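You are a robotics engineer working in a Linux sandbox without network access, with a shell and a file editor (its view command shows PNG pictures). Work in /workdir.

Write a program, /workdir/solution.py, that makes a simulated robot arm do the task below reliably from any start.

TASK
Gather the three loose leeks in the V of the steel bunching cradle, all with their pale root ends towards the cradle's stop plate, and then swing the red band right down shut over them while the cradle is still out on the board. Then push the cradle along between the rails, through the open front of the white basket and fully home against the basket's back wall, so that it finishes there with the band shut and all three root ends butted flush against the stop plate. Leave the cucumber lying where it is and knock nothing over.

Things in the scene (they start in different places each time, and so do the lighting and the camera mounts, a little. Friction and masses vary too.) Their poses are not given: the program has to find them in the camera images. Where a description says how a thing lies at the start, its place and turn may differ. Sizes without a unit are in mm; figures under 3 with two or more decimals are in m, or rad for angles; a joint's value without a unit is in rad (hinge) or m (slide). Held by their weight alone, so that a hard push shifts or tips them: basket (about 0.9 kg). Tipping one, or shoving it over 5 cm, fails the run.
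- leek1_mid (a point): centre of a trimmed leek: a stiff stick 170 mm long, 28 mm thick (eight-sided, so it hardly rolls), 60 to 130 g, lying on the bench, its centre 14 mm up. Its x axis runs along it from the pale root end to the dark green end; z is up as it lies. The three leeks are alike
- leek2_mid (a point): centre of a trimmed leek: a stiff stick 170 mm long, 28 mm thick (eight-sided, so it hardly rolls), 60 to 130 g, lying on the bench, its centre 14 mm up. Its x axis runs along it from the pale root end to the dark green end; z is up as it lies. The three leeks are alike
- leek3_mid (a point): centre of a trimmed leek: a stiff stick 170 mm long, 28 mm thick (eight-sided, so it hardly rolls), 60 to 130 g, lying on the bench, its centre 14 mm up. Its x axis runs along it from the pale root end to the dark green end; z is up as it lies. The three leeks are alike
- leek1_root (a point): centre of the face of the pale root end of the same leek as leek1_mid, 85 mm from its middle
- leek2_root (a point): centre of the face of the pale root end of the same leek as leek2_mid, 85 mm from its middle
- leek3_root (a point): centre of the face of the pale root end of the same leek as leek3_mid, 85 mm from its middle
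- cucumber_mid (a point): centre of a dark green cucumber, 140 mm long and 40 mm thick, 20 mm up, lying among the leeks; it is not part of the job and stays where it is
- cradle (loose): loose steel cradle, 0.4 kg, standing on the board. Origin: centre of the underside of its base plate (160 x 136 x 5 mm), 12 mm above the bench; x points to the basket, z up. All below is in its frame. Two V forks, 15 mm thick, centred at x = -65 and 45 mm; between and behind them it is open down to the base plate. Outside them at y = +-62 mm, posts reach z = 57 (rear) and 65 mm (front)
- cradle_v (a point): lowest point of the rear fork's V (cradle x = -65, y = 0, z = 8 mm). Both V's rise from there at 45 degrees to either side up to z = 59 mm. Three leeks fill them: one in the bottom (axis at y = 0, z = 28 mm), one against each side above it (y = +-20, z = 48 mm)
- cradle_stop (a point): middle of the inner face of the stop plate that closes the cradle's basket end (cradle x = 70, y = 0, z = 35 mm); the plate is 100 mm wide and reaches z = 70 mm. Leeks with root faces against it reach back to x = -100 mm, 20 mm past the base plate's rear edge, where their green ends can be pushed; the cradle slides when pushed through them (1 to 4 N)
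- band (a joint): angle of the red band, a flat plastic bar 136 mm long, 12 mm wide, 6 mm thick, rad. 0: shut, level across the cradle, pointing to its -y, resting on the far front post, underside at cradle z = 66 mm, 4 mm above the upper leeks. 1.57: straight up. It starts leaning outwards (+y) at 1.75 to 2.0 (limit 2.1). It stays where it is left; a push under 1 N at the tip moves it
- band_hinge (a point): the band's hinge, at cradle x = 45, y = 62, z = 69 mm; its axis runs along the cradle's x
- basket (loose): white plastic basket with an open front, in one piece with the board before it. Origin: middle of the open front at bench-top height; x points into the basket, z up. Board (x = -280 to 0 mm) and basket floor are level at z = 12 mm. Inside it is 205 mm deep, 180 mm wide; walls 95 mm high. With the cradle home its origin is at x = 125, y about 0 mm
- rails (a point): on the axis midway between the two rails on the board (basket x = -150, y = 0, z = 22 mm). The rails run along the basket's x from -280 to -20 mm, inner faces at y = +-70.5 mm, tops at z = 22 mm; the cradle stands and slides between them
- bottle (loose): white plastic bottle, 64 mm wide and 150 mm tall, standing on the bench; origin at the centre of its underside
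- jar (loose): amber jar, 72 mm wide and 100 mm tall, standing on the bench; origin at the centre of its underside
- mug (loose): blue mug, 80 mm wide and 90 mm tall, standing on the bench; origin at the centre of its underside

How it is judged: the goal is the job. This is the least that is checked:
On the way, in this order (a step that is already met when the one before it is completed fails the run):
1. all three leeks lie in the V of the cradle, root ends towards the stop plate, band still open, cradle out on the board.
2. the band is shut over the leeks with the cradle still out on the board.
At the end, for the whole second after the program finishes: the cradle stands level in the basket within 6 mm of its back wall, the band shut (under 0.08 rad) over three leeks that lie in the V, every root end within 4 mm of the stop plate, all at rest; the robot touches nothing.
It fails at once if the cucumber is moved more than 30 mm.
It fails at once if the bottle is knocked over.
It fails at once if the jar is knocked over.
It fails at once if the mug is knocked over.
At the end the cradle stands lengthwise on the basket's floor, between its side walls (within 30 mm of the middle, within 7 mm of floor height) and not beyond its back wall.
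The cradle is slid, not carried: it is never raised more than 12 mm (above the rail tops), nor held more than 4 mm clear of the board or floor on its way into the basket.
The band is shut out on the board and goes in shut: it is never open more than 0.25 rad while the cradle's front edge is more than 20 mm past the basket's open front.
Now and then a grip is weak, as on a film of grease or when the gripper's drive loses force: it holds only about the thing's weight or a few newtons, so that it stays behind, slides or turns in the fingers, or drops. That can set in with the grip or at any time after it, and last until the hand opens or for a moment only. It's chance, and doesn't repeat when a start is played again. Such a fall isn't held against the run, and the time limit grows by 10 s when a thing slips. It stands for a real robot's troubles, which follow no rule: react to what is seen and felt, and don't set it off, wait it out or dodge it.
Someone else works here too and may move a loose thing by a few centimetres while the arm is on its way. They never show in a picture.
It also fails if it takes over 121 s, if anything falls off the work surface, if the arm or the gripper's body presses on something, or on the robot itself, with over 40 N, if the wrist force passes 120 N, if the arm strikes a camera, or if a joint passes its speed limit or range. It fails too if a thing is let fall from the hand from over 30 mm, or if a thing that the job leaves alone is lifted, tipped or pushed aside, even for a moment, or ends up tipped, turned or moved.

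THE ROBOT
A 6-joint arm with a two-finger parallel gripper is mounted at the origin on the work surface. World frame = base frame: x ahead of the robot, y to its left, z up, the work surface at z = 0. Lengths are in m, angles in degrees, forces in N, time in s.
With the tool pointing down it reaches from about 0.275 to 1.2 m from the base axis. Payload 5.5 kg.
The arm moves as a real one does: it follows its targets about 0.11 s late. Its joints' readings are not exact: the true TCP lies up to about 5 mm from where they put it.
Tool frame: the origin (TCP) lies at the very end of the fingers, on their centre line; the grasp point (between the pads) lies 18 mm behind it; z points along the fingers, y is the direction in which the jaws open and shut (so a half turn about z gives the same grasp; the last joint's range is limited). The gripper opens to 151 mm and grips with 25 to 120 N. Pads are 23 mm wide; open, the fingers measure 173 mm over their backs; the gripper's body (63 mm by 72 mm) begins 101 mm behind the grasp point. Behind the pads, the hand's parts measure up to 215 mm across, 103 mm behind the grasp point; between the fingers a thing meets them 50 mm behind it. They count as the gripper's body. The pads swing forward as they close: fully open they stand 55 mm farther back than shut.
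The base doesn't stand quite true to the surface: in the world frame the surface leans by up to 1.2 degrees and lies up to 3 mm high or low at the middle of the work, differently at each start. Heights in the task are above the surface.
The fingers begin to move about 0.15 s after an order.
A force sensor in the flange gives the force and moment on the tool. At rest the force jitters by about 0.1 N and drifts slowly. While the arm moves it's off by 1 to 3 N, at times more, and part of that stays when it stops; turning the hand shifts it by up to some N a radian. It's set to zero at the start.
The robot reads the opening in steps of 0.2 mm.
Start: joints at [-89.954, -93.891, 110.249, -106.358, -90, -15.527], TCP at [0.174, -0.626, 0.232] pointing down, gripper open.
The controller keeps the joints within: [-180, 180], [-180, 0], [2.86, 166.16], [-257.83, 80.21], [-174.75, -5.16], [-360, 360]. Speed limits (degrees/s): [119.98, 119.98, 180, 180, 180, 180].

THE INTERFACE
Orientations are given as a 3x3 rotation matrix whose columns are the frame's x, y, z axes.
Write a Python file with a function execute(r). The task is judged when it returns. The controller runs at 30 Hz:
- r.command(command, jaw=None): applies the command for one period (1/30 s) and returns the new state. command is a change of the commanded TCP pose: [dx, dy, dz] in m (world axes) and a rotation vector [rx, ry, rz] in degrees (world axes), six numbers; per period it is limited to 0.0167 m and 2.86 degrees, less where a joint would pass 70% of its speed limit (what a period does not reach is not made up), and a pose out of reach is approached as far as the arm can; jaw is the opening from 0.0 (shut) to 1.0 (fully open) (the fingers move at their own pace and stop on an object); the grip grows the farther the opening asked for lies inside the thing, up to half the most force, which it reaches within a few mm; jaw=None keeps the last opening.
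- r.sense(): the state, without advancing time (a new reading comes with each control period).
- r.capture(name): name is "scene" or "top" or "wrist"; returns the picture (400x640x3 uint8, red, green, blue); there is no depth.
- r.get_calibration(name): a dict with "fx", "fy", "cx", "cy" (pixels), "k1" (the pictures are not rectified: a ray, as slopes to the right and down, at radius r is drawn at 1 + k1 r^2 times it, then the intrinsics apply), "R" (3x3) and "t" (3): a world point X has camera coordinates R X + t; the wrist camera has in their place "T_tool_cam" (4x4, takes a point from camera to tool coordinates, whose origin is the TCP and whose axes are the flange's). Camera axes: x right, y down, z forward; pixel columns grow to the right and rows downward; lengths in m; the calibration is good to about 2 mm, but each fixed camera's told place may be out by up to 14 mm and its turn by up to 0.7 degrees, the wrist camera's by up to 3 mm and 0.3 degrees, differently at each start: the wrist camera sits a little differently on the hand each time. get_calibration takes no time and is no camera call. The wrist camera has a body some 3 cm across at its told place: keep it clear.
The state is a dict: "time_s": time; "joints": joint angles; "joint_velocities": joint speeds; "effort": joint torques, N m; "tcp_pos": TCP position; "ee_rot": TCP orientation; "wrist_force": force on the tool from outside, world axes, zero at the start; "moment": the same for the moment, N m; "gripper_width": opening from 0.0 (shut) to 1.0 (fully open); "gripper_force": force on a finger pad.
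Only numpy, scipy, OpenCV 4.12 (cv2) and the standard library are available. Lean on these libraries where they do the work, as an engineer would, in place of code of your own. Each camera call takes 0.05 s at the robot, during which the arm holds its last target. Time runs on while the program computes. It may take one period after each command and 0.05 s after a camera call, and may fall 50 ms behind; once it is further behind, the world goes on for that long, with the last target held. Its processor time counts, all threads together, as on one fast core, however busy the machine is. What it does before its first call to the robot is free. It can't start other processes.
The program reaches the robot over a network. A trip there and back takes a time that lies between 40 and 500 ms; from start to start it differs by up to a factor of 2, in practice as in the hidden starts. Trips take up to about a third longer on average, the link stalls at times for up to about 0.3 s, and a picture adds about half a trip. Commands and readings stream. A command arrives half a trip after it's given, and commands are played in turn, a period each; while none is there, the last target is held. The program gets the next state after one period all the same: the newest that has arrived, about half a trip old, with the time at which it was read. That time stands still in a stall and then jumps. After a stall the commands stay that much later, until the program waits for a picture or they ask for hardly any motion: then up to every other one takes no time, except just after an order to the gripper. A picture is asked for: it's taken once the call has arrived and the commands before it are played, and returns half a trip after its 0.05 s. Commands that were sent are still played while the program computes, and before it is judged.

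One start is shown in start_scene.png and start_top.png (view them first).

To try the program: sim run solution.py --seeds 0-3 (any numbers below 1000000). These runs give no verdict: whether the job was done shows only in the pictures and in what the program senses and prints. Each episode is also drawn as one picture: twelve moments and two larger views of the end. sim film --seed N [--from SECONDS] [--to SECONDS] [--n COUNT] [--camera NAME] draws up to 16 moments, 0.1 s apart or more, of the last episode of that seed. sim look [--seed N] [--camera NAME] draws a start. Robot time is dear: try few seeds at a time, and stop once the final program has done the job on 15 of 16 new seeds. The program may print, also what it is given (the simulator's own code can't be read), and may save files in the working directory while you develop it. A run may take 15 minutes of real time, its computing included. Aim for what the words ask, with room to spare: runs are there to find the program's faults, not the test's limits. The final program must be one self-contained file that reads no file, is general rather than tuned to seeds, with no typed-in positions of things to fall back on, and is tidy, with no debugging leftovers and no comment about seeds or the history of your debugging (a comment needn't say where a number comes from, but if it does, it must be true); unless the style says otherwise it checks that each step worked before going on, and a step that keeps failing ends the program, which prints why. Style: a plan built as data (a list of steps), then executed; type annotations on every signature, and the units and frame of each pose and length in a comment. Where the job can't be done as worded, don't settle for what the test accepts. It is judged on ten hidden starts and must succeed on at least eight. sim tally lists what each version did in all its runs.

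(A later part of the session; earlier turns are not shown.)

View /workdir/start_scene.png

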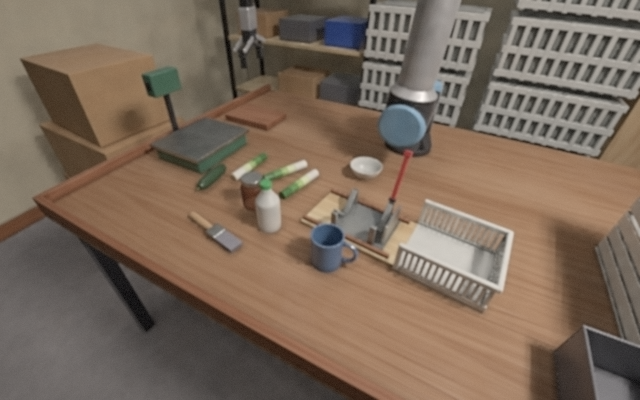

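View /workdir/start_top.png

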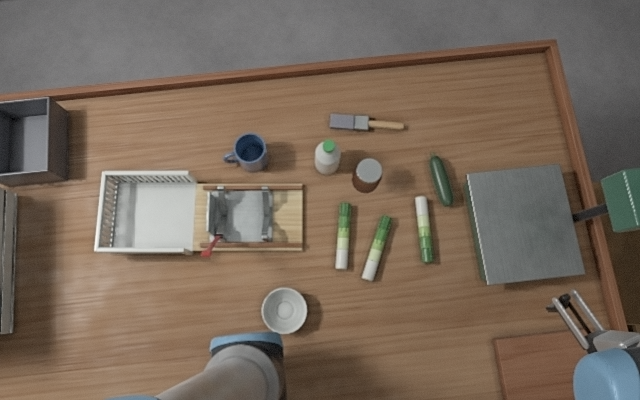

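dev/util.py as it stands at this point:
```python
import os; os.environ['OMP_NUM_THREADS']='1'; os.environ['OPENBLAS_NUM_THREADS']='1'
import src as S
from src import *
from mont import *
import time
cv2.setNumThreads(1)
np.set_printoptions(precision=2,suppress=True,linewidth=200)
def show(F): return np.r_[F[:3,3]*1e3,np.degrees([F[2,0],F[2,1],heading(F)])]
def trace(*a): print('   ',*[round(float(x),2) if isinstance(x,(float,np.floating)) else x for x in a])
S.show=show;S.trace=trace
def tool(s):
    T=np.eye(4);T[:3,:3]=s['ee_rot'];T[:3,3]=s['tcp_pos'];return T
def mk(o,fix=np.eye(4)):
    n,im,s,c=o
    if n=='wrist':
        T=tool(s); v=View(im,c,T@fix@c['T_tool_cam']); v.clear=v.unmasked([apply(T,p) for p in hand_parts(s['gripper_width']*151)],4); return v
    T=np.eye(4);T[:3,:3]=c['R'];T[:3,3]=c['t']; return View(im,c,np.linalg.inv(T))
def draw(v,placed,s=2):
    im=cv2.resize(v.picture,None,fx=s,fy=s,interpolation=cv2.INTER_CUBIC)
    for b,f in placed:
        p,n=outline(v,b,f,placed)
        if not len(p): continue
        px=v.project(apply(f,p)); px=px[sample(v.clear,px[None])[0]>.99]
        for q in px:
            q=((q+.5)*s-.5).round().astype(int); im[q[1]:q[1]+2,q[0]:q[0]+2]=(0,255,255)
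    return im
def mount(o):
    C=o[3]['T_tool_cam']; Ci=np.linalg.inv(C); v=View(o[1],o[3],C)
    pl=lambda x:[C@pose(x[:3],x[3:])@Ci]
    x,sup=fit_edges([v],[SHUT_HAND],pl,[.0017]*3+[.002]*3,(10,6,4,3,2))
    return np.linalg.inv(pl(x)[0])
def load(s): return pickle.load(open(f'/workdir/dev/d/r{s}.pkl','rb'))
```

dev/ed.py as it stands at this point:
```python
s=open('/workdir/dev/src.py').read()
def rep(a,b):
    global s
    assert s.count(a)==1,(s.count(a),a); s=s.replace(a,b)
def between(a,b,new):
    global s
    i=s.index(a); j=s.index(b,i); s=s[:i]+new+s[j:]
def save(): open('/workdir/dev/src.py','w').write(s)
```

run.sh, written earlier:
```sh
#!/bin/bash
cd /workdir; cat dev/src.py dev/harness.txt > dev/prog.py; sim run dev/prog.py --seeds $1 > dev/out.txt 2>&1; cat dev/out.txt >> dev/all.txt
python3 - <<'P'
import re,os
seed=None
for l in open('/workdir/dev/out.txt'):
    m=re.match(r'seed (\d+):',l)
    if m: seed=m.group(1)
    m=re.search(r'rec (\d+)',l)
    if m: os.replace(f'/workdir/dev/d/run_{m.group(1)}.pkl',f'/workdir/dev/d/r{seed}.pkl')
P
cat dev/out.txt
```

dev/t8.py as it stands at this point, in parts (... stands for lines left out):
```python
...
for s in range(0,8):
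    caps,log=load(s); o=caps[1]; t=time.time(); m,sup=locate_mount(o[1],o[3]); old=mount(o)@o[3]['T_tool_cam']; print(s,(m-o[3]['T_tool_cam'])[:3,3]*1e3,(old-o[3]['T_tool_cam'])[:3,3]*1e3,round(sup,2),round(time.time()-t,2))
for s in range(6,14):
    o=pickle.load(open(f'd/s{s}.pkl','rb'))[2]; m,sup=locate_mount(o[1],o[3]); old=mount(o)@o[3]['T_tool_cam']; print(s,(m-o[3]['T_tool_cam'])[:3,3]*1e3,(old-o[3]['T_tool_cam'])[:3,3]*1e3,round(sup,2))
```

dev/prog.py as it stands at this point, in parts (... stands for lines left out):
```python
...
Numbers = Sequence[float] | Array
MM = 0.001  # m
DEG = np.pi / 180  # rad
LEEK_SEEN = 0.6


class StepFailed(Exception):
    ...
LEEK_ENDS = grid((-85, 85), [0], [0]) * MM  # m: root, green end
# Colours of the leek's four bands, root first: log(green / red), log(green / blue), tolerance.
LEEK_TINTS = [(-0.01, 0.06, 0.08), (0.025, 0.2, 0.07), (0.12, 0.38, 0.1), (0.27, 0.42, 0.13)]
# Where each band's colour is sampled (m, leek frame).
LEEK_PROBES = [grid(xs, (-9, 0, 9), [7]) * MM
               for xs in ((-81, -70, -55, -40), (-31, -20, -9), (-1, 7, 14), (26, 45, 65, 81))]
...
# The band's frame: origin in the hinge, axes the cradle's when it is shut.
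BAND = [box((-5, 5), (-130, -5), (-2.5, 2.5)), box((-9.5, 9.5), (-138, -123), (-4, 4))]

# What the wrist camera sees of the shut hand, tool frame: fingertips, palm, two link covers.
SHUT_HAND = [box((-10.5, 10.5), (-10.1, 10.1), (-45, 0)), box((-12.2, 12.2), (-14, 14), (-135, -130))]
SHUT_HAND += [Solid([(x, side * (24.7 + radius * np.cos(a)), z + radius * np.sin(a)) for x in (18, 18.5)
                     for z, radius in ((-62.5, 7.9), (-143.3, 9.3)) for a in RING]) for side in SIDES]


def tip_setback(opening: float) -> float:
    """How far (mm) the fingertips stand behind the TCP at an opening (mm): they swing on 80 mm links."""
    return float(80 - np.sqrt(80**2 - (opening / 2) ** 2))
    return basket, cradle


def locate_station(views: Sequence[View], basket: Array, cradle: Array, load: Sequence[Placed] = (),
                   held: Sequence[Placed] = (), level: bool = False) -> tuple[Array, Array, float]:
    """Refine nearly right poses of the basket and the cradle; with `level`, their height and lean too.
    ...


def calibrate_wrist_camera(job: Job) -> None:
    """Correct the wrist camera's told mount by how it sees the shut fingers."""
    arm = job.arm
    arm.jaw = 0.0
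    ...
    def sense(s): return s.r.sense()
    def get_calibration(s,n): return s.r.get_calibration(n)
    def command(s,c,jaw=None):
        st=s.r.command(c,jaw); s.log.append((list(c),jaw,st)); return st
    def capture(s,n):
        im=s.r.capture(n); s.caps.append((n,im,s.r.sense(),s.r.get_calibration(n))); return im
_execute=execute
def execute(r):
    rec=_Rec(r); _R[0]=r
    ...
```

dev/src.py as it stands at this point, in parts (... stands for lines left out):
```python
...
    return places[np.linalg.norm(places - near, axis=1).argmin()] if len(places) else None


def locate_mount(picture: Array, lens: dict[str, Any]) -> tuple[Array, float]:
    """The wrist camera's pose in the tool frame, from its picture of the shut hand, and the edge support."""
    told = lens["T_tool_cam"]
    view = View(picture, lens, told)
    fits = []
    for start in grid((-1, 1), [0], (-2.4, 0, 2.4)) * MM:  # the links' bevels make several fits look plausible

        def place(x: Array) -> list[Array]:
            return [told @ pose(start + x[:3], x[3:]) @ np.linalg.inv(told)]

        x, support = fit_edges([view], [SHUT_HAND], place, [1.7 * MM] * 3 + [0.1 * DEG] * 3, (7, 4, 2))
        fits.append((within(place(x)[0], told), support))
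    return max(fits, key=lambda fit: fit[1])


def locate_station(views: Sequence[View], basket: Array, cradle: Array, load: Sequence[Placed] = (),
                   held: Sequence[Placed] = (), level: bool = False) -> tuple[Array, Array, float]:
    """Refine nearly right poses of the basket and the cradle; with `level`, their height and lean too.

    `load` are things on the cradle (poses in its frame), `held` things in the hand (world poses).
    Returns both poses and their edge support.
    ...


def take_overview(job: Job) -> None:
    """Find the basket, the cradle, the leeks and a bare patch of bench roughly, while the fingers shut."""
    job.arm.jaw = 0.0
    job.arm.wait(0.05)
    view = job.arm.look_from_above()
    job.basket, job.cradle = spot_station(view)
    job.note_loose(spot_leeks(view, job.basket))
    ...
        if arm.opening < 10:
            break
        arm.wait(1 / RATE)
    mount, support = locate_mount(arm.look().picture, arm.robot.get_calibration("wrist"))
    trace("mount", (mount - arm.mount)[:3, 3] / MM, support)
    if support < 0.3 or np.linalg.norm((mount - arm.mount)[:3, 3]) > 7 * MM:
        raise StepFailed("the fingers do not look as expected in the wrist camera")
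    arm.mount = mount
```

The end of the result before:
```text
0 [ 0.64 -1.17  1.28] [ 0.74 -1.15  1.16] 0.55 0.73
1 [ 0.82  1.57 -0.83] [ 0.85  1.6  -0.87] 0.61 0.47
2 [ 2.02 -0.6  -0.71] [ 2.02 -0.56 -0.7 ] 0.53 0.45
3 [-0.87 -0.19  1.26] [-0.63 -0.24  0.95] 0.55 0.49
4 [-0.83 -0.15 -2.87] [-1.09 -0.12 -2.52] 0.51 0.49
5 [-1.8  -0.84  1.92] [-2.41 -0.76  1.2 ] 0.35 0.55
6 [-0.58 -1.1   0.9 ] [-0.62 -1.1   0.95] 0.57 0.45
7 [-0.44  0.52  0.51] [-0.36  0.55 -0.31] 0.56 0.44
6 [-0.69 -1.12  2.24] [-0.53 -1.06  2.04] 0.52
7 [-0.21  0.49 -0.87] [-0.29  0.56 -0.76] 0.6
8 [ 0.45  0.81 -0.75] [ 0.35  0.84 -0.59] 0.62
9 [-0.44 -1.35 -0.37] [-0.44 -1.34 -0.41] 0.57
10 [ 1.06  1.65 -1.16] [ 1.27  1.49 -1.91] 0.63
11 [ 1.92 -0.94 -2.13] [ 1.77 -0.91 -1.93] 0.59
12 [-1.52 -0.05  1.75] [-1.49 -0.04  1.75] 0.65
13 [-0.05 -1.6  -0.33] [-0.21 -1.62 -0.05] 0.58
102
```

```bash
cd /workdir/dev; cat > t9.py <<'E'
from util import *
o=load(5)[0][1]; told=o[3]['T_tool_cam']; v=View(o[1],o[3],told); R=[]
for st in grid(span(3,1.5),span(3,1.5),span(4,2))*MM:
    pl=lambda x:[told@pose(st+x[:3],x[3:])@np.linalg.inv(told)]
    x,sup=fit_edges([v],[SHUT_HAND],pl,[.0017]*3+[.002]*3,(4,2)); R.append((sup,(within(pl(x)[0],told)-told)[:3,3]*1e3,st+x[:3],x[3:]/DEG,pl(x)[0]))
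R.sort(key=lambda r:-r[0])
for r in R[:8]: print(round(r[0],2),r[1],r[2]*1e3,r[3])
ims=[draw(v,[(SHUT_HAND,R[0][4])],3)[520:,500:1600]]
for s in (6,9,12):
    o=pickle.load(open(f'd/s{s}.pkl','rb')); m,_=locate_mount(o[2][1],o[2][3]); v=View(o[1][1],o[1][3],m)
    b=[box((-10.5,10.5),(75.5*k,85.6*k),(-90,-55)) for k in SIDES]
    im=draw(v,[(b,np.eye(4))],5)[1100:1780]; ims.append(np.hstack([im[:,450:1000],im[:,2350:2900]]))
mont(ims,2,s=.85)
E
python3 t9.py
```

View /workdir/m.png

```text
0.58 [-2.88 -0.7  -1.1 ] [ 0.7  -3.08  0.16] [0.01 0.07 0.01]
0.58 [-2.99 -0.63 -0.89] [ 0.64 -3.12 -0.07] [0.01 0.08 0.02]
0.58 [-2.93 -0.75 -1.  ] [ 0.75 -3.09  0.05] [0.01 0.06 0.01]
0.57 [-2.79 -0.84 -1.3 ] [ 0.84 -3.06  0.38] [0.02 0.05 0.01]
0.56 [-2.63 -0.81 -1.42] [ 0.81 -2.94  0.54] [0.03 0.05 0.01]
0.55 [-2.47 -0.86 -1.69] [ 0.86 -2.87  0.85] [ 0.03  0.04 -0.  ]
0.55 [-2.51 -0.8  -2.88] [ 0.8  -3.27  1.97] [ 0.01  0.04 -0.02]
0.54 [-2.47 -0.9  -2.91] [ 0.9  -3.24  2.01] [ 0.02  0.02 -0.02]
```

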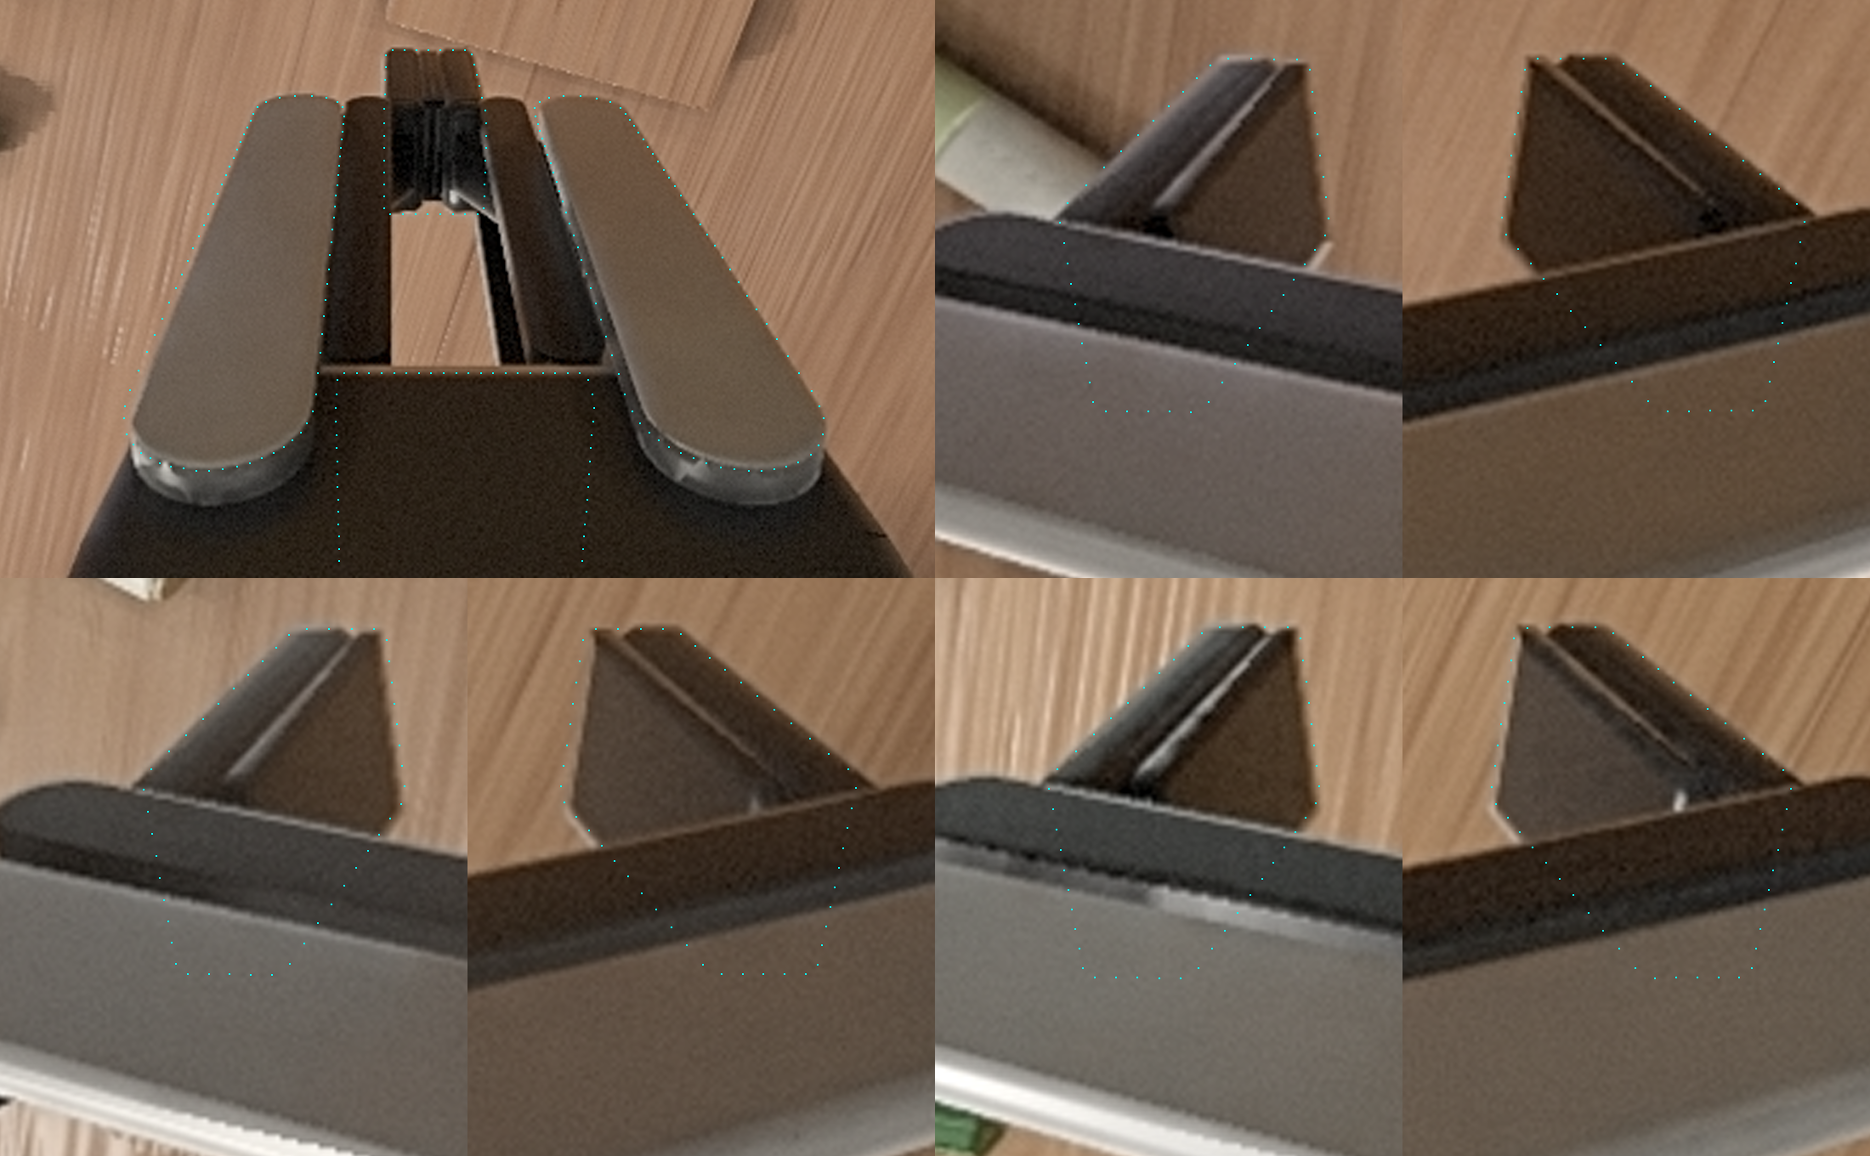

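```bash
cd /workdir/dev; cat > t10.py <<'E'
from util import *
def lm(picture,lens,q):
    PADS=[box((-q[0],q[0]),(q[1]*k,q[2]*k),(-100,-q[3])) for k in SIDES]; LINKS=[box((-20,20),(-110,110),(-200,-105))]
    told=lens['T_tool_cam']; view=View(picture,lens,told); I=np.eye(4); bl=[(LINKS,I)]
    pts,n=outline(view,PADS,I,bl); sh=grid(*[span(4*MM,.5*MM)]*3); px=view.project(pts+sh[:,None])
    lum=view.contrast[...,0].copy()
    st=sh[np.clip(sample(lum,px+1.5*n)-sample(lum,px-1.5*n),-40,40).sum(1).argmax()]
    pl=lambda x:[pose(st+x[:3],(0,0,x[3]))]
    x,sup=fit_edges([view],[PADS],pl,[2*MM]*3+[.15*DEG],(3,2,2),bl)
    return within(pl(x)[0],told),sup,x[3]/DEG
for q in ([10.5,75.5,85.6,55],[10.8,75.5,86,55],[11,75.7,85.6,55]):
  D=[];M=[]
  for s in list(range(6,14))+[1]:
    o=pickle.load(open(f'd/s{s}.pkl' if s>1 else 'd/p1.pkl','rb')); a,b=(o[1],o[2]) if s>1 else (o[2],o[5]); told=a[3]['T_tool_cam']
    m,sup,yw=lm(a[1],a[3],q); m2,_=locate_mount(b[1],b[3]); print(s,(m-told)[:3,3]*1e3,(m2-told)[:3,3]*1e3,round(sup,2),round(yw,2)); D.append((m-m2)[:3,3]*1e3);M.append((m-told)[:3,3]*1e3)
  print(np.mean(D,0),np.std(D,0),np.mean(M,0))
E
python3 t10.py
cat > t11.py <<'E'
from util import *
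from multiprocessing import Pool
o=load(0)[0][0]
def f(i):
    im=cv2.imread(f'/workdir/pics/look_{i}.png')[...,::-1].copy(); v=mk(('top',im,None,o[3])); B,C=spot_station(v); ls=spot_leeks(v,B)
    fp=spot_free_place(v,np.mean([l[:3,3] for l in ls],0))
    sc=[leek_match(v,v.clear,l,np.zeros((1,3)))[0] for l in ls]
    out=draw(v,[(TRAY,B),(CRADLE[:1],C)]+[(LEEK[:1],l) for l in ls],1)
    if fp is not None: cv2.circle(out,tuple(v.project(fp).astype(int)),48,(255,0,255),1)
    cv2.putText(out,str(i),(5,25),0,.9,(255,255,0),2)
    return i,len(ls),min(sc),show(within(B,C)),fp,out
with Pool(4) as p: R=p.map(f,[i for i in range(1,103) if i not in(7,8)])
print('leeks<3',[(r[0],r[1]) for r in R if r[1]!=3],'min score',np.sort([r[2] for r in R])[:8])
A=np.array([r[3] for r in R]); print(A.min(0),A.max(0)); print('nofree',[r[0] for r in R if r[4] is None]); F=np.array([r[4] for r in R if r[4] is not None]); print(F.min(0),F.max(0))
odd=sorted(R,key=lambda r:-abs(r[3][1])-3*abs(r[3][5]))[:6]+sorted(R,key=lambda r:r[2])[:3]+sorted(R,key=lambda r:r[3][0])[:2]+sorted(R,key=lambda r:-r[3][0])[:1]
mont([r[5] for r in odd],3)
E
python3 t11.py
```

View /workdir/m.png

```text
6 [-0.81 -1.16  3.26] [-0.69 -1.12  2.24] 0.9 -0.03
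7 [-0.58  0.25  1.84] [-0.21  0.49 -0.87] 0.93 -0.04
8 [0.09 0.53 1.26] [ 0.45  0.81 -0.75] 0.88 0.03
9 [-0.84 -1.81  1.8 ] [-0.44 -1.35 -0.37] 0.93 0.0
10 [ 1.14  1.49 -0.47] [ 1.06  1.65 -1.16] 0.93 -0.04
11 [ 2.53 -1.68  0.53] [ 1.92 -0.94 -2.13] 0.76 -0.01
12 [-1.69 -0.14  2.94] [-1.52 -0.05  1.75] 0.91 0.0
13 [-0.54 -2.23  2.67] [-0.05 -1.6  -0.33] 0.78 0.01
1 [0.96 0.98 0.63] [0.23 1.74 0.87] 0.78 -0.02
[-0.05 -0.38  1.69] [0.42 0.26 1.02] [ 0.03 -0.42  1.61]
6 [ 0.4  -2.05  1.67] [-0.69 -1.12  2.24] 0.77 -0.02
7 [0.01 0.19 1.63] [-0.21  0.49 -0.87] 0.93 -0.03
8 [0.69 0.49 1.23] [ 0.45  0.81 -0.75] 0.79 0.04
9 [-0.24 -1.84  1.78] [-0.44 -1.35 -0.37] 0.86 0.01
10 [ 1.77  1.38 -0.48] [ 1.06  1.65 -1.16] 0.9 -0.01
11 [ 2.37 -1.37  0.41] [ 1.92 -0.94 -2.13] 0.71 0.05
12 [-1.12 -0.13  2.91] [-1.52 -0.05  1.75] 0.87 0.01
13 [ 0.05 -2.22  2.46] [-0.05 -1.6  -0.33] 0.77 -0.0
1 [1.59 0.86 0.31] [0.23 1.74 0.87] 0.77 -0.01
[ 0.53 -0.48  1.41] [0.41 0.27 1.23] [ 0.61 -0.52  1.32]
6 [-0.26 -1.17  2.98] [-0.69 -1.12  2.24] 0.89 -0.04
7 [-0.05  0.23  1.4 ] [-0.21  0.49 -0.87] 0.95 -0.05
8 [0.7  0.48 0.85] [ 0.45  0.81 -0.75] 0.88 0.01
9 [-0.33 -1.8   1.38] [-0.44 -1.35 -0.37] 0.95 -0.0
10 [ 1.67  1.49 -0.8 ] [ 1.06  1.65 -1.16] 0.93 -0.04
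11 [ 2.98 -1.79 -0.22] [ 1.92 -0.94 -2.13] 0.74 -0.0
12 [-1.2  -0.12  2.61] [-1.52 -0.05  1.75] 0.98 -0.0
13 [-0.02 -2.23  1.98] [-0.05 -1.6  -0.33] 0.9 -0.0
1 [1.47 0.97 0.16] [0.23 1.74 0.87] 0.78 -0.03
[ 0.47 -0.4   1.23] [0.4  0.28 0.94] [ 0.55 -0.44  1.15]
leeks<3 [] min score [0.64 0.66 0.68 0.69 0.69 0.69 0.7  0.7 ]
[-160.  -12.   12.    0.    0.   -4.] [-115.   12.   12.    0.    0.    4.]
nofree []
[ 0.21 -0.53 -0.  ] [ 0.7  -0.23  0.  ]
```

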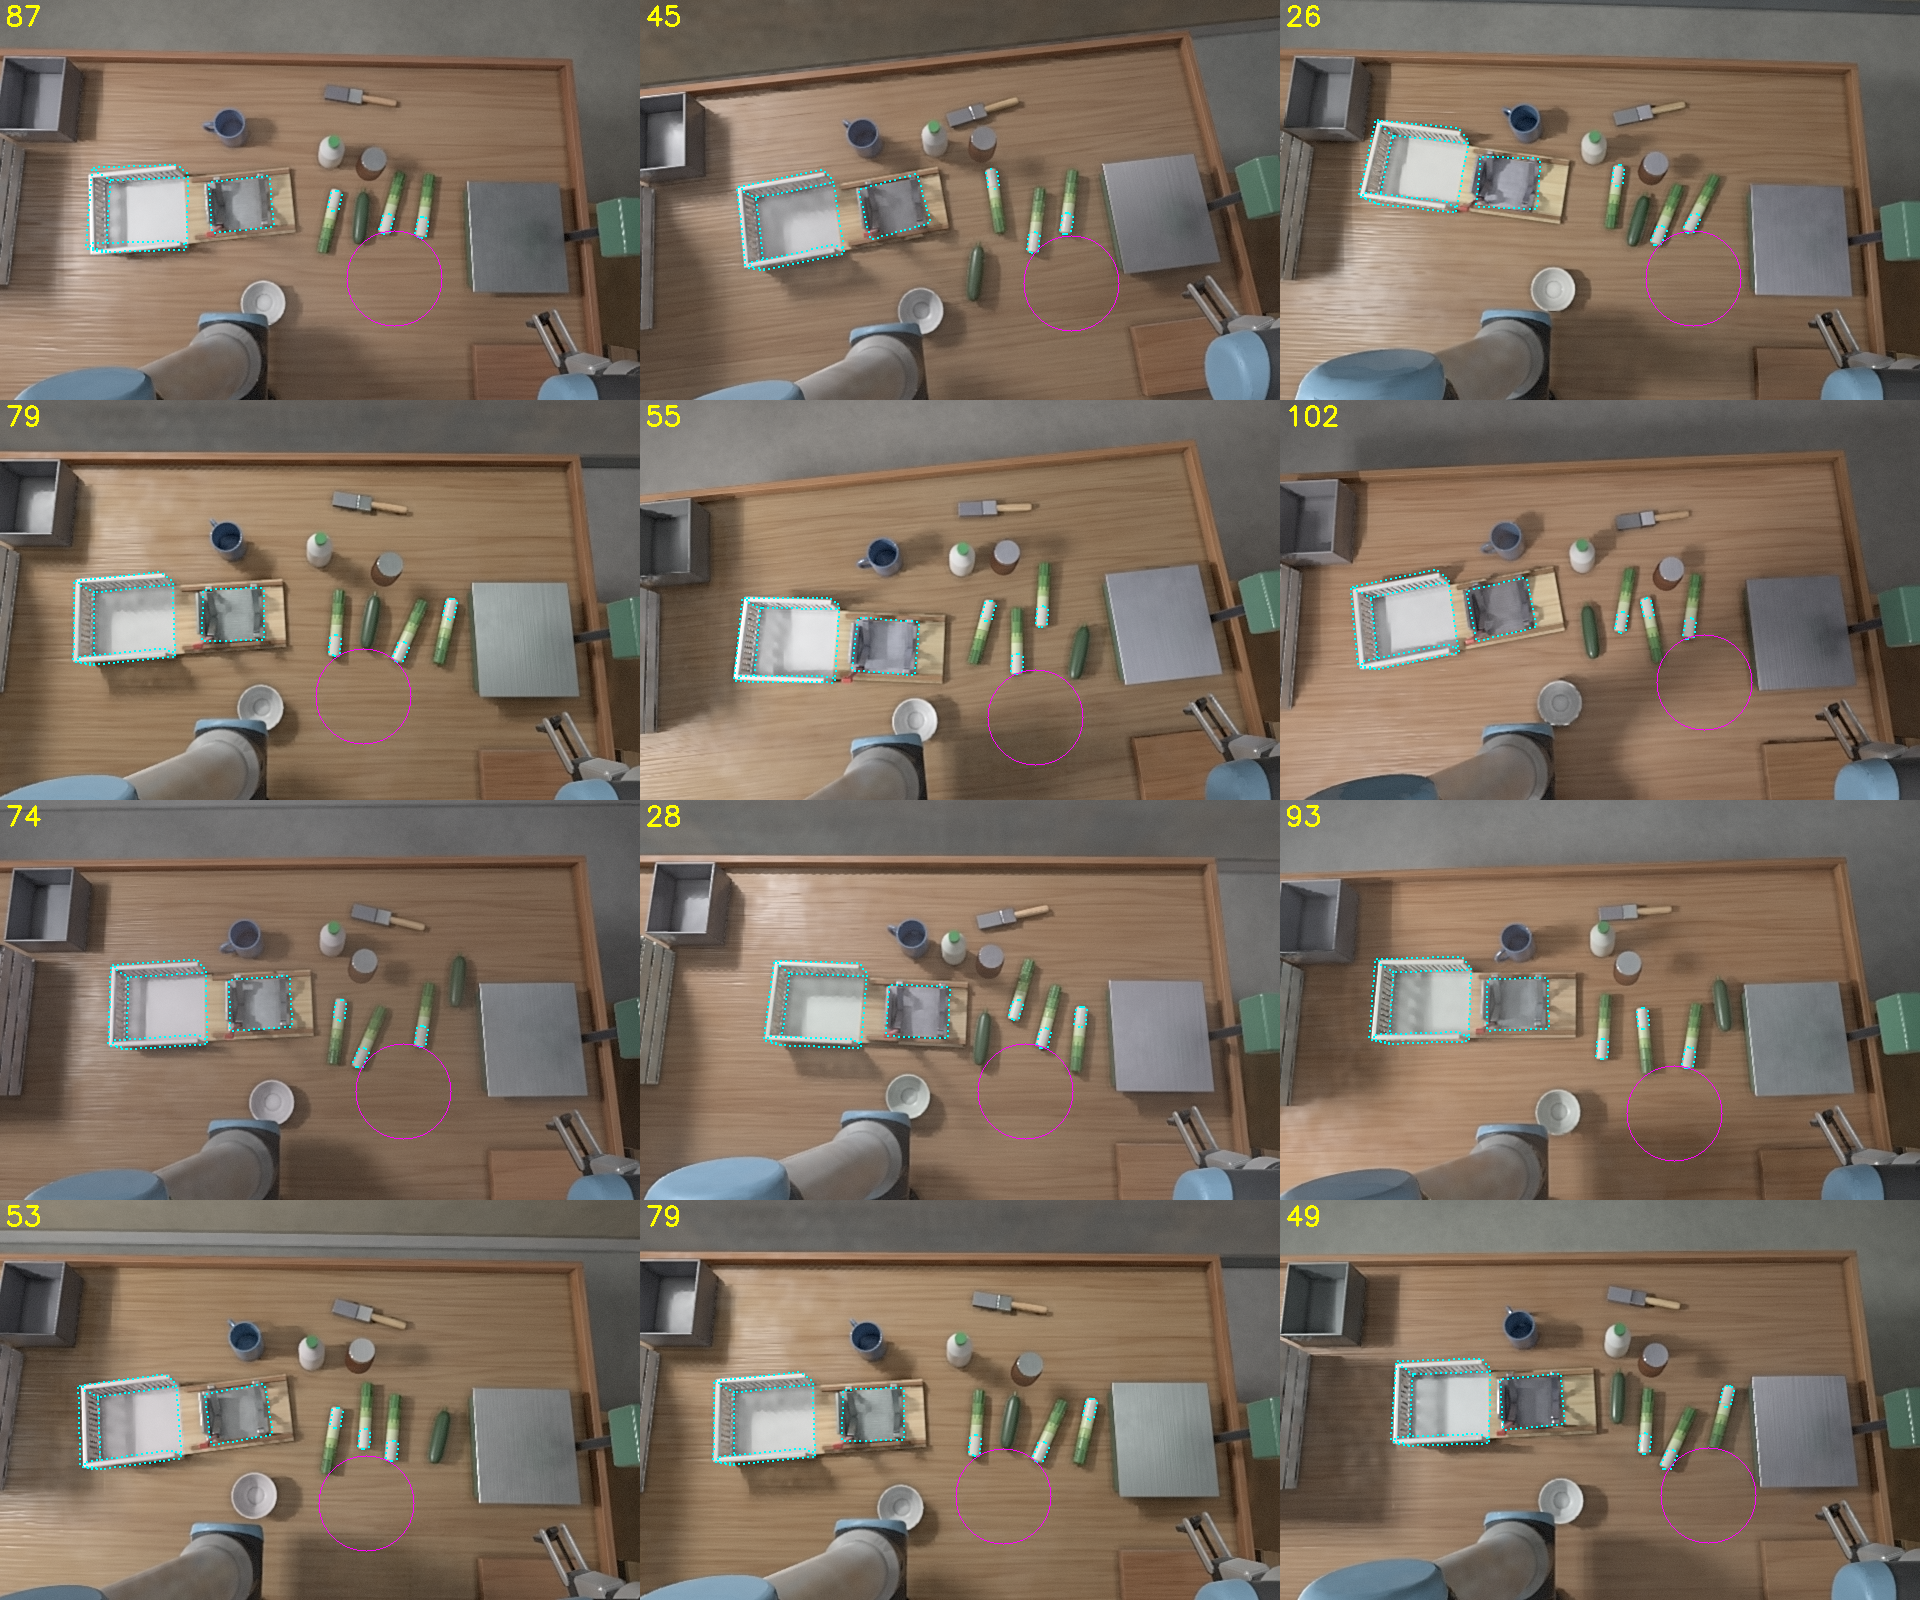

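```bash
cd /workdir/dev; python3 - <<'E'
from ed import *
between("# What the wrist camera sees of the shut hand","def tip_setback",'''# The fully open hand as the wrist camera sees it, tool frame: the fingers, and the links that hide their roots.
OPEN_FINGERS = [box((-11, 11), (75.7 * side, 85.6 * side), (-100, -56.4)) for side in SIDES]
OPEN_LINKS = [box((-20, 20), (-110, 110), (-200, -105))]


''')
between("def locate_mount","def locate_station",'''def locate_mount(picture: Array, lens: dict[str, Any]) -> tuple[Array, float]:
    """The wrist camera's pose in the tool frame, from its picture of the open hand, and the edge support."""
    told = lens["T_tool_cam"]
    view = View(picture, lens, told)
    links = [(OPEN_LINKS, pose())]
    points, normals = outline(view, OPEN_FINGERS, pose(), links)
    shifts = grid(*[span(4.5 * MM, 0.75 * MM)] * 3)
    pixels = view.project(points + shifts[:, None])
    inside, outside = (sample(view.brightness, pixels + side * 2 * normals) for side in (-1, 1))
    rough = shifts[np.clip(outside - inside, -0.5, 0.5).sum(1).argmax()]  # the fingers are darker than the bench

    def place(x: Array) -> list[Array]:
        return [pose(rough + x[:3], (0, 0, x[3]))]

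    x, support = fit_edges([view], [OPEN_FINGERS], place, [2 * MM] * 3 + [0.15 * DEG], (3, 2, 2), links)
    return within(place(x)[0], told), support


''')
rep(''' roughly, while the fingers shut."""
    job.arm.jaw = 0.0
    job.arm.wait(0.05)
''',''' roughly."""
''')
between('''    """Correct the wrist camera's told mount''',"    mount, support = locate_mount",'''    """Correct the wrist camera's told mount by how it sees the fully open fingers."""
    arm = job.arm
''')
rep("if support < 0.3 or np.linalg.norm((mount","if support < 0.45 or np.linalg.norm((mount")
rep("LEEK_SEEN = 0.6\n","")
rep("# Where each band's colour","LEEK_SEEN = 0.57  # the least colour match that counts as a leek\n# Where each band's colour")
save()
h=open('harness.txt').read()
h=h.replace("""        st=s.r.command(c,jaw);""","""        if DROP and _J and jaw is not None:
            g=abs(jaw*151-GRIP_OPENING)<.01
            if g and not s.g: s.n+=1
            s.g=g; st=s.r.sense(); d=np.linalg.norm(st['tcp_pos'][:2]-_J[0].cradle[:2,3])
            if g and s.n==s.N and s.left>0 and (s.left<9 or (d<s.D and st['tcp_pos'][2]>.11)):
                if s.left==9: print('INJECT drop',s.n,round(d,3),st['time_s'])
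                s.left-=1; jaw=33/151
        st=s.r.command(c,jaw);""")
h=h.replace("s.log=[]\n","s.log=[]; s.g=False; s.n=0; s.left=9; rng=np.random.default_rng(int(abs(r.get_calibration('top')['t'][1])*1e7)); s.N=rng.choice([1,2,2,3,3]); s.D=rng.uniform(*(DROP or (0,1)))\n")
h=h.replace("_execute=execute","""_J=[]; _att=attempt
def attempt(step,job):
    _J[:]=[job]; return _att(step,job)
_execute=execute""")
open('harness.txt','w').write(h)
E
sed -i 's#> dev/prog.py;#> dev/prog.py; echo "DROP=${2:-None}" >> dev/prog.py;#' run.sh
./run.sh 8-13 "(0.10,0.25)" | grep -v -E "final|close|lifted 25|drawn|track|in hand|done: (find|cal|surv)"
```

```text
seed 8: ran (67.04 s, 6.41 s of it while the program computed)
  peaks (forces smoothed over 0.04 s; joint_speed as a share of its limit): {'wrist_N': 15.79, 'joint_speed': 0.59}; upsets: ['leek1 was moved 16 mm at 8.6 s']
  printed:
        0.4 overview 3
        1.0 mount [ 0.68  0.47 -0.51] 0.83
        5.9 survey [526.71  33.7   12.86  -0.71  -0.01  94.66] [-116.42   -0.76   12.      0.     -0.      0.04] 1.77
        8.0 study [-356.04   -7.67   15.2    -0.      0.    -98.54] 0.91 [ 0.   0.   7.  43.   7.5] False
    The leek has moved; looking again.
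        10.8 study [-343.54  -17.78   14.77    0.      0.    -98.62] 0.91 [ 0.   0.   7.  43.   7.5] False
        20.5 seat (0, 28) 0.9 0.78 2.95 0.34 0.37
     20.3 s  done: load the first leek
        22.8 study [-448.12  113.82   15.07   -0.     -0.     75.44] 0.88 [ 0.   0.   7.  43.   7.5] False
        32.7 seat (20, 48) 0.88 0.76 3.58 0.53 1.23
        32.7 seat (0, 28) 0.73 0.78 2.98 0.37 0.02
     32.3 s  done: load the second leek
        34.8 study [-575.73  129.29   13.47   -0.      0.    -92.05] 0.9 [ 0.   0.   7.  43.   7.5] False
    INJECT drop 3 0.238 39.5917
    load the third leek: the leek slipped out of the hand
        42.5 seat (20, 48) 0.84 0.82 3.6 0.85 0.92
        42.5 seat (-20, 48) 0.73 0.17 20.41 1.24 0.15
        42.5 seat (0, 28) 0.69 0.62 2.69 0.48 0.15
        43.0 stock 1 [array([-157.44,  -29.97,   21.73,    9.18,    0.33,  166.08])]
    load the third leek: 2 leeks lie in the V, not 3
        45.6 study [-154.75  -25.96   54.71   18.01    0.53  164.8 ] 0.85 [15.    2.    7.   34.   -1.96] True
    load the third leek: there is no room for the fingers beside the leek
        47.1 seat (20, 48) 0.84 0.72 3.43 0.68 0.57
        47.1 seat (-20, 48) 0.73 0.13 19.19 1.05 0.14
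        47.1 seat (0, 28) 0.69 0.61 3.09 0.6 0.19
        47.6 stock 1 [array([-156.18,  -30.41,   20.96,    0.48,    0.  ,  167.42])]
    load the third leek: 2 leeks lie in the V, not 3
        50.0 study [-154.67  -26.     53.73   16.83    1.1   164.75] 0.85 [15.   4.   7.  37.  -1.6] True
    load the third leek: there is no room for the fingers beside the leek
        51.6 seat (20, 48) 0.84 0.79 3.53 0.69 0.7
        51.6 seat (-20, 48) 0.73 0.19 20.44 1.16 0.14
        51.6 seat (0, 28) 0.69 0.57 2.83 0.48 0.23
        52.0 stock 1 [array([-158.2 ,  -29.47,   23.1 ,   16.98,    1.08,  164.71])]
    load the third leek: 2 leeks lie in the V, not 3
        54.7 study [-154.29  -25.84   54.53   17.72    0.53  164.81] 0.82 [15.    2.    7.   34.   -1.73] True
    load the third leek: there is no room for the fingers beside the leek
        56.0 seat (20, 48) 0.83 0.74 3.24 0.85 0.22
        56.0 seat (-20, 48) 0.73 0.15 19.85 1.15 0.3
        56.1 seat (0, 28) 0.7 0.61 3.06 0.6 0.39
        56.4 stock 1 [array([-156.19,  -30.49,   20.95,    0.79,    0.  ,  167.5 ])]
    load the third leek: 2 leeks lie in the V, not 3
        59.1 study [-154.81  -25.91   54.15   17.24    1.11  164.71] 0.84 [15.    2.    7.   34.   -1.96] True
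    load the third leek: there is no room for the fingers beside the leek
        60.6 seat (20, 48) 0.83 0.74 3.57 1.08 0.72
        60.6 seat (-20, 48) 0.74 0.18 20.41 0.99 0.06
        60.6 seat (0, 28) 0.69 0.56 2.8 0.84 0.16
        61.0 stock 1 [array([-158.71,  -29.69,   21.03,   17.77,    1.1 ,  164.63])]
    load the third leek: 2 leeks lie in the V, not 3
        63.6 study [-154.74  -25.68   53.78   17.18    0.57  164.71] 0.87 [15.    2.    7.   34.   -2.01] True
    load the third leek: there is no room for the fingers beside the leek
        65.2 seat (20, 48) 0.84 0.76 3.45 0.98 0.93
        65.2 seat (-20, 48) 0.74 0.2 18.15 1.59 0.25
        65.2 seat (0, 28) 0.7 0.62 2.52 0.63 0.18
        65.6 stock 1 [array([-155.74,  -29.98,   23.42,    0.31,   -0.  ,  167.52])]
    load the third leek: 2 leeks lie in the V, not 3
    Stopped: could not load the third leek in 6 attempts.
    rec 24306
seed 9: ran (68.72 s, 2.84 s of it while the program computed)
  peaks (forces smoothed over 0.04 s; joint_speed as a share of its limit): {'wrist_N': 35.05, 'joint_speed': 0.52}; upsets: ['leek1 was moved 22 mm at 22.3 s']
  printed:
        0.6 overview 3
        1.3 mount [-0.36 -1.83  0.11] 0.95
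        6.3 survey [525.01  44.59  11.12  -0.75   0.53  95.15] [-122.37    1.51   12.      0.      0.      0.72] 1.75
        8.9 study [-372.01   32.47   16.48    0.     -0.     78.65] 0.82 [ 0.   0.   7.  43.   7.5] False
        19.3 seat (0, 28) 0.95 0.83 3.03 0.23 0.37
     19.1 s  done: load the first leek
        21.5 study [-580.67   31.23   14.94   -0.     -0.   -123.96] 0.84 [ 0.   0.   7.  43.   7.5] False
    The leek has moved; looking again.
        24.7 study [-589.88   51.22   14.34   -0.      0.   -124.06] 0.82 [ 0.   0.   7.  43.   7.5] False
    INJECT drop 2 0.179 29.9333
    load the second leek: the leek slipped out of the hand
        32.7 seat (20, 48) 0.94 0.75 7.62 0.27 0.29
        32.7 seat (0, 28) 0.76 0.83 2.6 0.18 0.42
     32.3 s  done: load the second leek
        35.1 study [-663.09  105.55   14.07   -0.      0.   -109.1 ] 0.86 [-3.    0.    7.   43.    6.93] False
        45.6 seat (20, 48) 0.93 0.76 7.26 0.31 0.38
        45.6 seat (-20, 48) 0.93 0.72 3.9 0.11 0.8
        45.6 seat (0, 28) 0.57 0.7 2.41 0.0 0.0
     45.3 s  done: load the third leek
        52.6 band -0.0 [-7.67  2.37  2.51]
        54.8 band angle 0.01 [-121.71    0.31   12.      0.     -0.     -0.44]
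     54.5 s  done: shut the band
        65.1 pushed -0.09 [-5.91 -2.56  1.55]
        67.2 seat (20, 48) 0.9 0.72 0.22 0.34 0.47
        67.2 seat (-20, 48) 0.88 0.71 0.15 1.04 0.13
        67.2 seat (0, 28) 0.55 0.55 0.48 0.0 0.0
        67.2 home [124.25   0.92  12.     0.     0.    -0.06] 0.05 0.49 [518.34 169.86  -2.55  -0.75   0.53  94.87]
    As seen, the cradle is 0.8 mm from the back wall, the band at 0.05 rad, the roots 0.2, 0.2, 0.5 mm from the stop plate.
     67.1 s  done: push the cradle home
    rec 30631
seed 10: ran (61.24 s, 3.34 s of it while the program computed)
  peaks (forces smoothed over 0.04 s; joint_speed as a share of its limit): {'wrist_N': 10.2, 'joint_speed': 0.59}
  printed:
        0.4 overview 3
        0.9 mount [ 1.67  1.47 -2.14] 0.93
        5.9 survey [569.72  41.78  16.05  -0.4    0.68  84.4 ] [-131.23   -1.85   12.     -0.      0.      0.76] 1.85
        8.0 study [-453.57   39.75   13.37    0.      0.     90.56] 0.94 [ 0.   0.   7.  43.   7.5] False
        17.8 seat (0, 28) 0.89 0.88 2.66 0.76 1.23
     17.6 s  done: load the first leek
        19.9 study [-545.81   50.18   12.47   -0.      0.    -95.38] 0.92 [ 0.   0.   7.  43.   7.5] False
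    INJECT drop 2 0.153 24.8417
    load the second leek: the leek slipped out of the hand
        27.4 seat (20, 48) 0.87 0.75 0.73 0.91 1.44
        27.4 seat (0, 28) 0.74 0.88 3.0 0.84 0.22
     27.1 s  done: load the second leek
        29.6 study [-613.54  -43.9    10.78    0.      0.    -95.57] 0.92 [ 0.   0.   7.  43.   7.5] False
        39.4 seat (20, 48) 0.82 0.73 -0.52 0.61 0.58
        39.4 seat (-20, 48) 0.84 0.62 2.41 0.69 0.95
        39.4 seat (0, 28) 0.57 0.82 2.71 0.0 0.0
     39.1 s  done: load the third leek
        46.2 band 0.0 [ 3.66 -2.04  2.06]
        48.0 band angle -0.01 [-130.55   -2.21   12.      0.     -0.      0.58]
     47.9 s  done: shut the band
        57.8 pushed -0.03 [ 3.33 -8.62  4.33]
        59.7 seat (20, 48) 0.76 0.78 0.05 0.28 0.15
        59.7 seat (-20, 48) 0.77 0.64 0.23 0.42 0.12
        59.7 seat (0, 28) 0.53 0.53 0.42 0.0 0.0
        59.7 home [123.65   0.71  12.     0.    -0.     0.03] 0.05 0.59 [583.02 174.65   3.1   -0.41   0.67  83.92]
    As seen, the cradle is 1.4 mm from the back wall, the band at 0.05 rad, the roots 0.1, 0.2, 0.4 mm from the stop plate.
     59.6 s  done: push the cradle home
    rec 83414
seed 11: ran (64.33 s, 3.64 s of it while the program computed)
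  peaks (forces smoothed over 0.04 s; joint_speed as a share of its limit): {'wrist_N': 11.28, 'joint_speed': 0.6}
  printed:
        0.5 overview 3
        1.1 mount [ 2.96 -1.73 -1.37] 0.8
        6.2 survey [527.98 -12.67   8.64  -0.77  -0.89  81.38] [-145.12    1.51   12.      0.      0.     -0.15] 1.99
        8.6 study [-355.7    -3.07   15.64   -0.     -0.     85.1 ] 0.84 [ 0.   0.   7.  43.   7.5] False
        18.8 seat (0, 28) 0.91 0.88 3.24 0.46 0.8
     18.4 s  done: load the first leek
        21.0 study [-451.35   41.85   14.01   -0.      0.    -81.44] 0.92 [ 0.   0.   7.  43.   7.5] False
    INJECT drop 2 0.132 26.075
    load the second leek: the leek slipped out of the hand
        29.1 seat (20, 48) 0.88 0.68 1.14 0.27 0.82
        29.1 seat (0, 28) 0.74 0.85 3.67 0.38 0.05
     28.6 s  done: load the second leek
        31.4 study [-613.2   -21.14   13.52   -0.      0.    -78.73] 0.95 [ 0.   0.   7.  43.   7.5] False
        41.6 seat (20, 48) 0.88 0.68 1.25 0.41 0.89
        41.6 seat (-20, 48) 0.85 0.69 2.77 0.34 0.91
        41.7 seat (0, 28) 0.56 0.78 3.69 0.0 0.0
     41.3 s  done: load the third leek
        48.6 band 0.0 [0.44 4.68 3.26]
        50.5 band angle 0.03 [-144.41   -0.12   12.     -0.     -0.     -0.18]
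     50.2 s  done: shut the band
        60.8 pushed -0.03 [1.16 0.51 1.76]
        62.8 seat (20, 48) 0.8 0.58 0.69 0.46 0.26
        62.8 seat (-20, 48) 0.77 0.68 0.61 0.44 0.41
        62.8 seat (0, 28) 0.51 0.29 -4.62 0.0 0.0
        62.8 home [125.    -0.3   12.    -0.     0.     0.16] 0.02 0.62 [551.7  132.87  -5.32  -0.77  -0.89  81.58]
    As seen, the cradle is -0.0 mm from the back wall, the band at 0.02 rad, the roots 0.7, 0.6, 0.0 mm from the stop plate.
     62.7 s  done: push the cradle home
    rec 78877
seed 12: ran (61.98 s, 3.36 s of it while the program computed)
  peaks (forces smoothed over 0.04 s; joint_speed as a share of its limit): {'wrist_N': 22.35, 'joint_speed': 0.58}
  printed:
        0.4 overview 3
        1.0 mount [-1.18 -0.13  1.24] 0.98
        6.1 survey [550.23  28.85  11.75  -1.11  -0.83  83.88] [-137.38   -0.6    12.     -0.      0.     -0.24] 1.98
        8.2 study [-365.73  -17.54   14.93   -0.     -0.    -99.32] 0.94 [ 0.   0.   7.  43.   7.5] False
        17.8 seat (0, 28) 0.9 0.8 3.42 0.21 0.3
     17.5 s  done: load the first leek
        19.7 study [-441.93   34.87   11.59    0.     -0.     99.3 ] 0.83 [ 0.   0.   7.  43.   7.5] False
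        29.1 seat (20, 48) 0.89 0.78 3.07 0.26 0.85
        29.1 seat (0, 28) 0.73 0.9 2.99 0.43 0.18
     29.0 s  done: load the second leek
        31.6 study [-503.99    8.69   12.75    0.      0.    -79.14] 0.97 [ 0.   0.   7.  43.   7.5] False
    INJECT drop 3 0.165 36.5333
    load the third leek: the leek slipped out of the hand
        39.5 seat (20, 48) 0.88 0.79 3.24 0.7 0.5
        39.5 seat (-20, 48) 0.85 0.79 1.38 0.33 0.59
        39.5 seat (0, 28) 0.47 0.39 2.09 0.0 0.0
     39.1 s  done: load the third leek
        46.1 band 0.01 [1.84 0.29 3.34]
        48.4 band angle 0.01 [-136.9    -1.57   12.     -0.     -0.      0.05]
     47.9 s  done: shut the band
        58.5 pushed -0.1 [ 2.8  -4.49  2.54]
        60.5 seat (20, 48) 0.88 0.85 0.58 0.5 0.69
        60.5 seat (-20, 48) 0.79 0.78 0.61 0.32 0.87
        60.5 seat (0, 28) 0.46 0.48 -0.25 0.0 0.0
        60.5 home [124.7   -0.05  12.     0.    -0.     0.12] 0.05 0.58 [563.78 166.8   -2.96  -1.11  -0.83  84.02]
    As seen, the cradle is 0.3 mm from the back wall, the band at 0.05 rad, the roots 0.6, 0.6, -0.2 mm from the stop plate.
     60.4 s  done: push the cradle home
    rec 14726
seed 13: ran (64.6 s, 3.42 s of it while the program computed)
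  peaks (forces smoothed over 0.04 s; joint_speed as a share of its limit): {'wrist_N': 38.43, 'joint_speed': 0.59}; upsets: ['leek1 was moved 32 mm at 9.7 s']
  printed:
        0.5 overview 3
        1.1 mount [-0.08 -2.19  0.6 ] 0.95
        6.5 survey [537.54  51.8   13.61  -0.04   0.12  85.07] [-148.29    1.39   12.     -0.     -0.     -0.45] 1.97
        8.7 study [-383.57   -1.67   16.96   -0.     -0.    -90.53] 0.95 [ 0.   0.   7.  43.   7.5] False
        18.9 seat (0, 28) 0.97 0.85 3.78 0.51 0.18
     18.6 s  done: load the first leek
        21.1 study [-469.64   44.     16.81    0.     -0.     81.52] 0.88 [ 0.   0.   7.  43.   7.5] False
    INJECT drop 2 0.137 26.375
    load the second leek: the leek slipped out of the hand
        29.1 seat (20, 48) 0.94 0.77 4.97 0.38 1.15
        29.1 seat (0, 28) 0.77 0.87 2.61 0.46 0.63
     28.9 s  done: load the second leek
        31.4 study [-634.6   -57.88   15.04   -0.     -0.    -89.98] 0.93 [ 0.   0.   7.  43.   7.5] False
        41.5 seat (20, 48) 0.92 0.74 5.22 0.39 0.81
        41.5 seat (-20, 48) 0.91 0.81 2.95 0.74 0.27
        41.6 seat (0, 28) 0.59 0.64 2.4 0.0 0.0
     41.2 s  done: load the third leek
        48.4 band 0.0 [ 6.26 -2.09  2.54]
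        50.5 band angle 0.02 [-147.59   -2.     12.      0.     -0.     -0.06]
     50.2 s  done: shut the band
        61.1 pushed -0.44 [ 6.45 -6.84  3.31]
        63.1 seat (20, 48) 0.9 0.57 -0.6 0.63 0.87
        63.1 seat (-20, 48) 0.88 0.73 0.36 1.25 0.12
        63.1 seat (0, 28) 0.57 0.57 -0.75 0.0 0.0
        63.1 home [124.46   0.44  12.    -0.     0.    -0.15] 0.04 0.6 [550.91 201.58   1.5   -0.04   0.12  85.58]
    As seen, the cradle is 0.5 mm from the back wall, the band at 0.04 rad, the roots -0.6, 0.4, -0.8 mm from the stop plate.
     63.0 s  done: push the cradle home
    rec 42862
6 run
```

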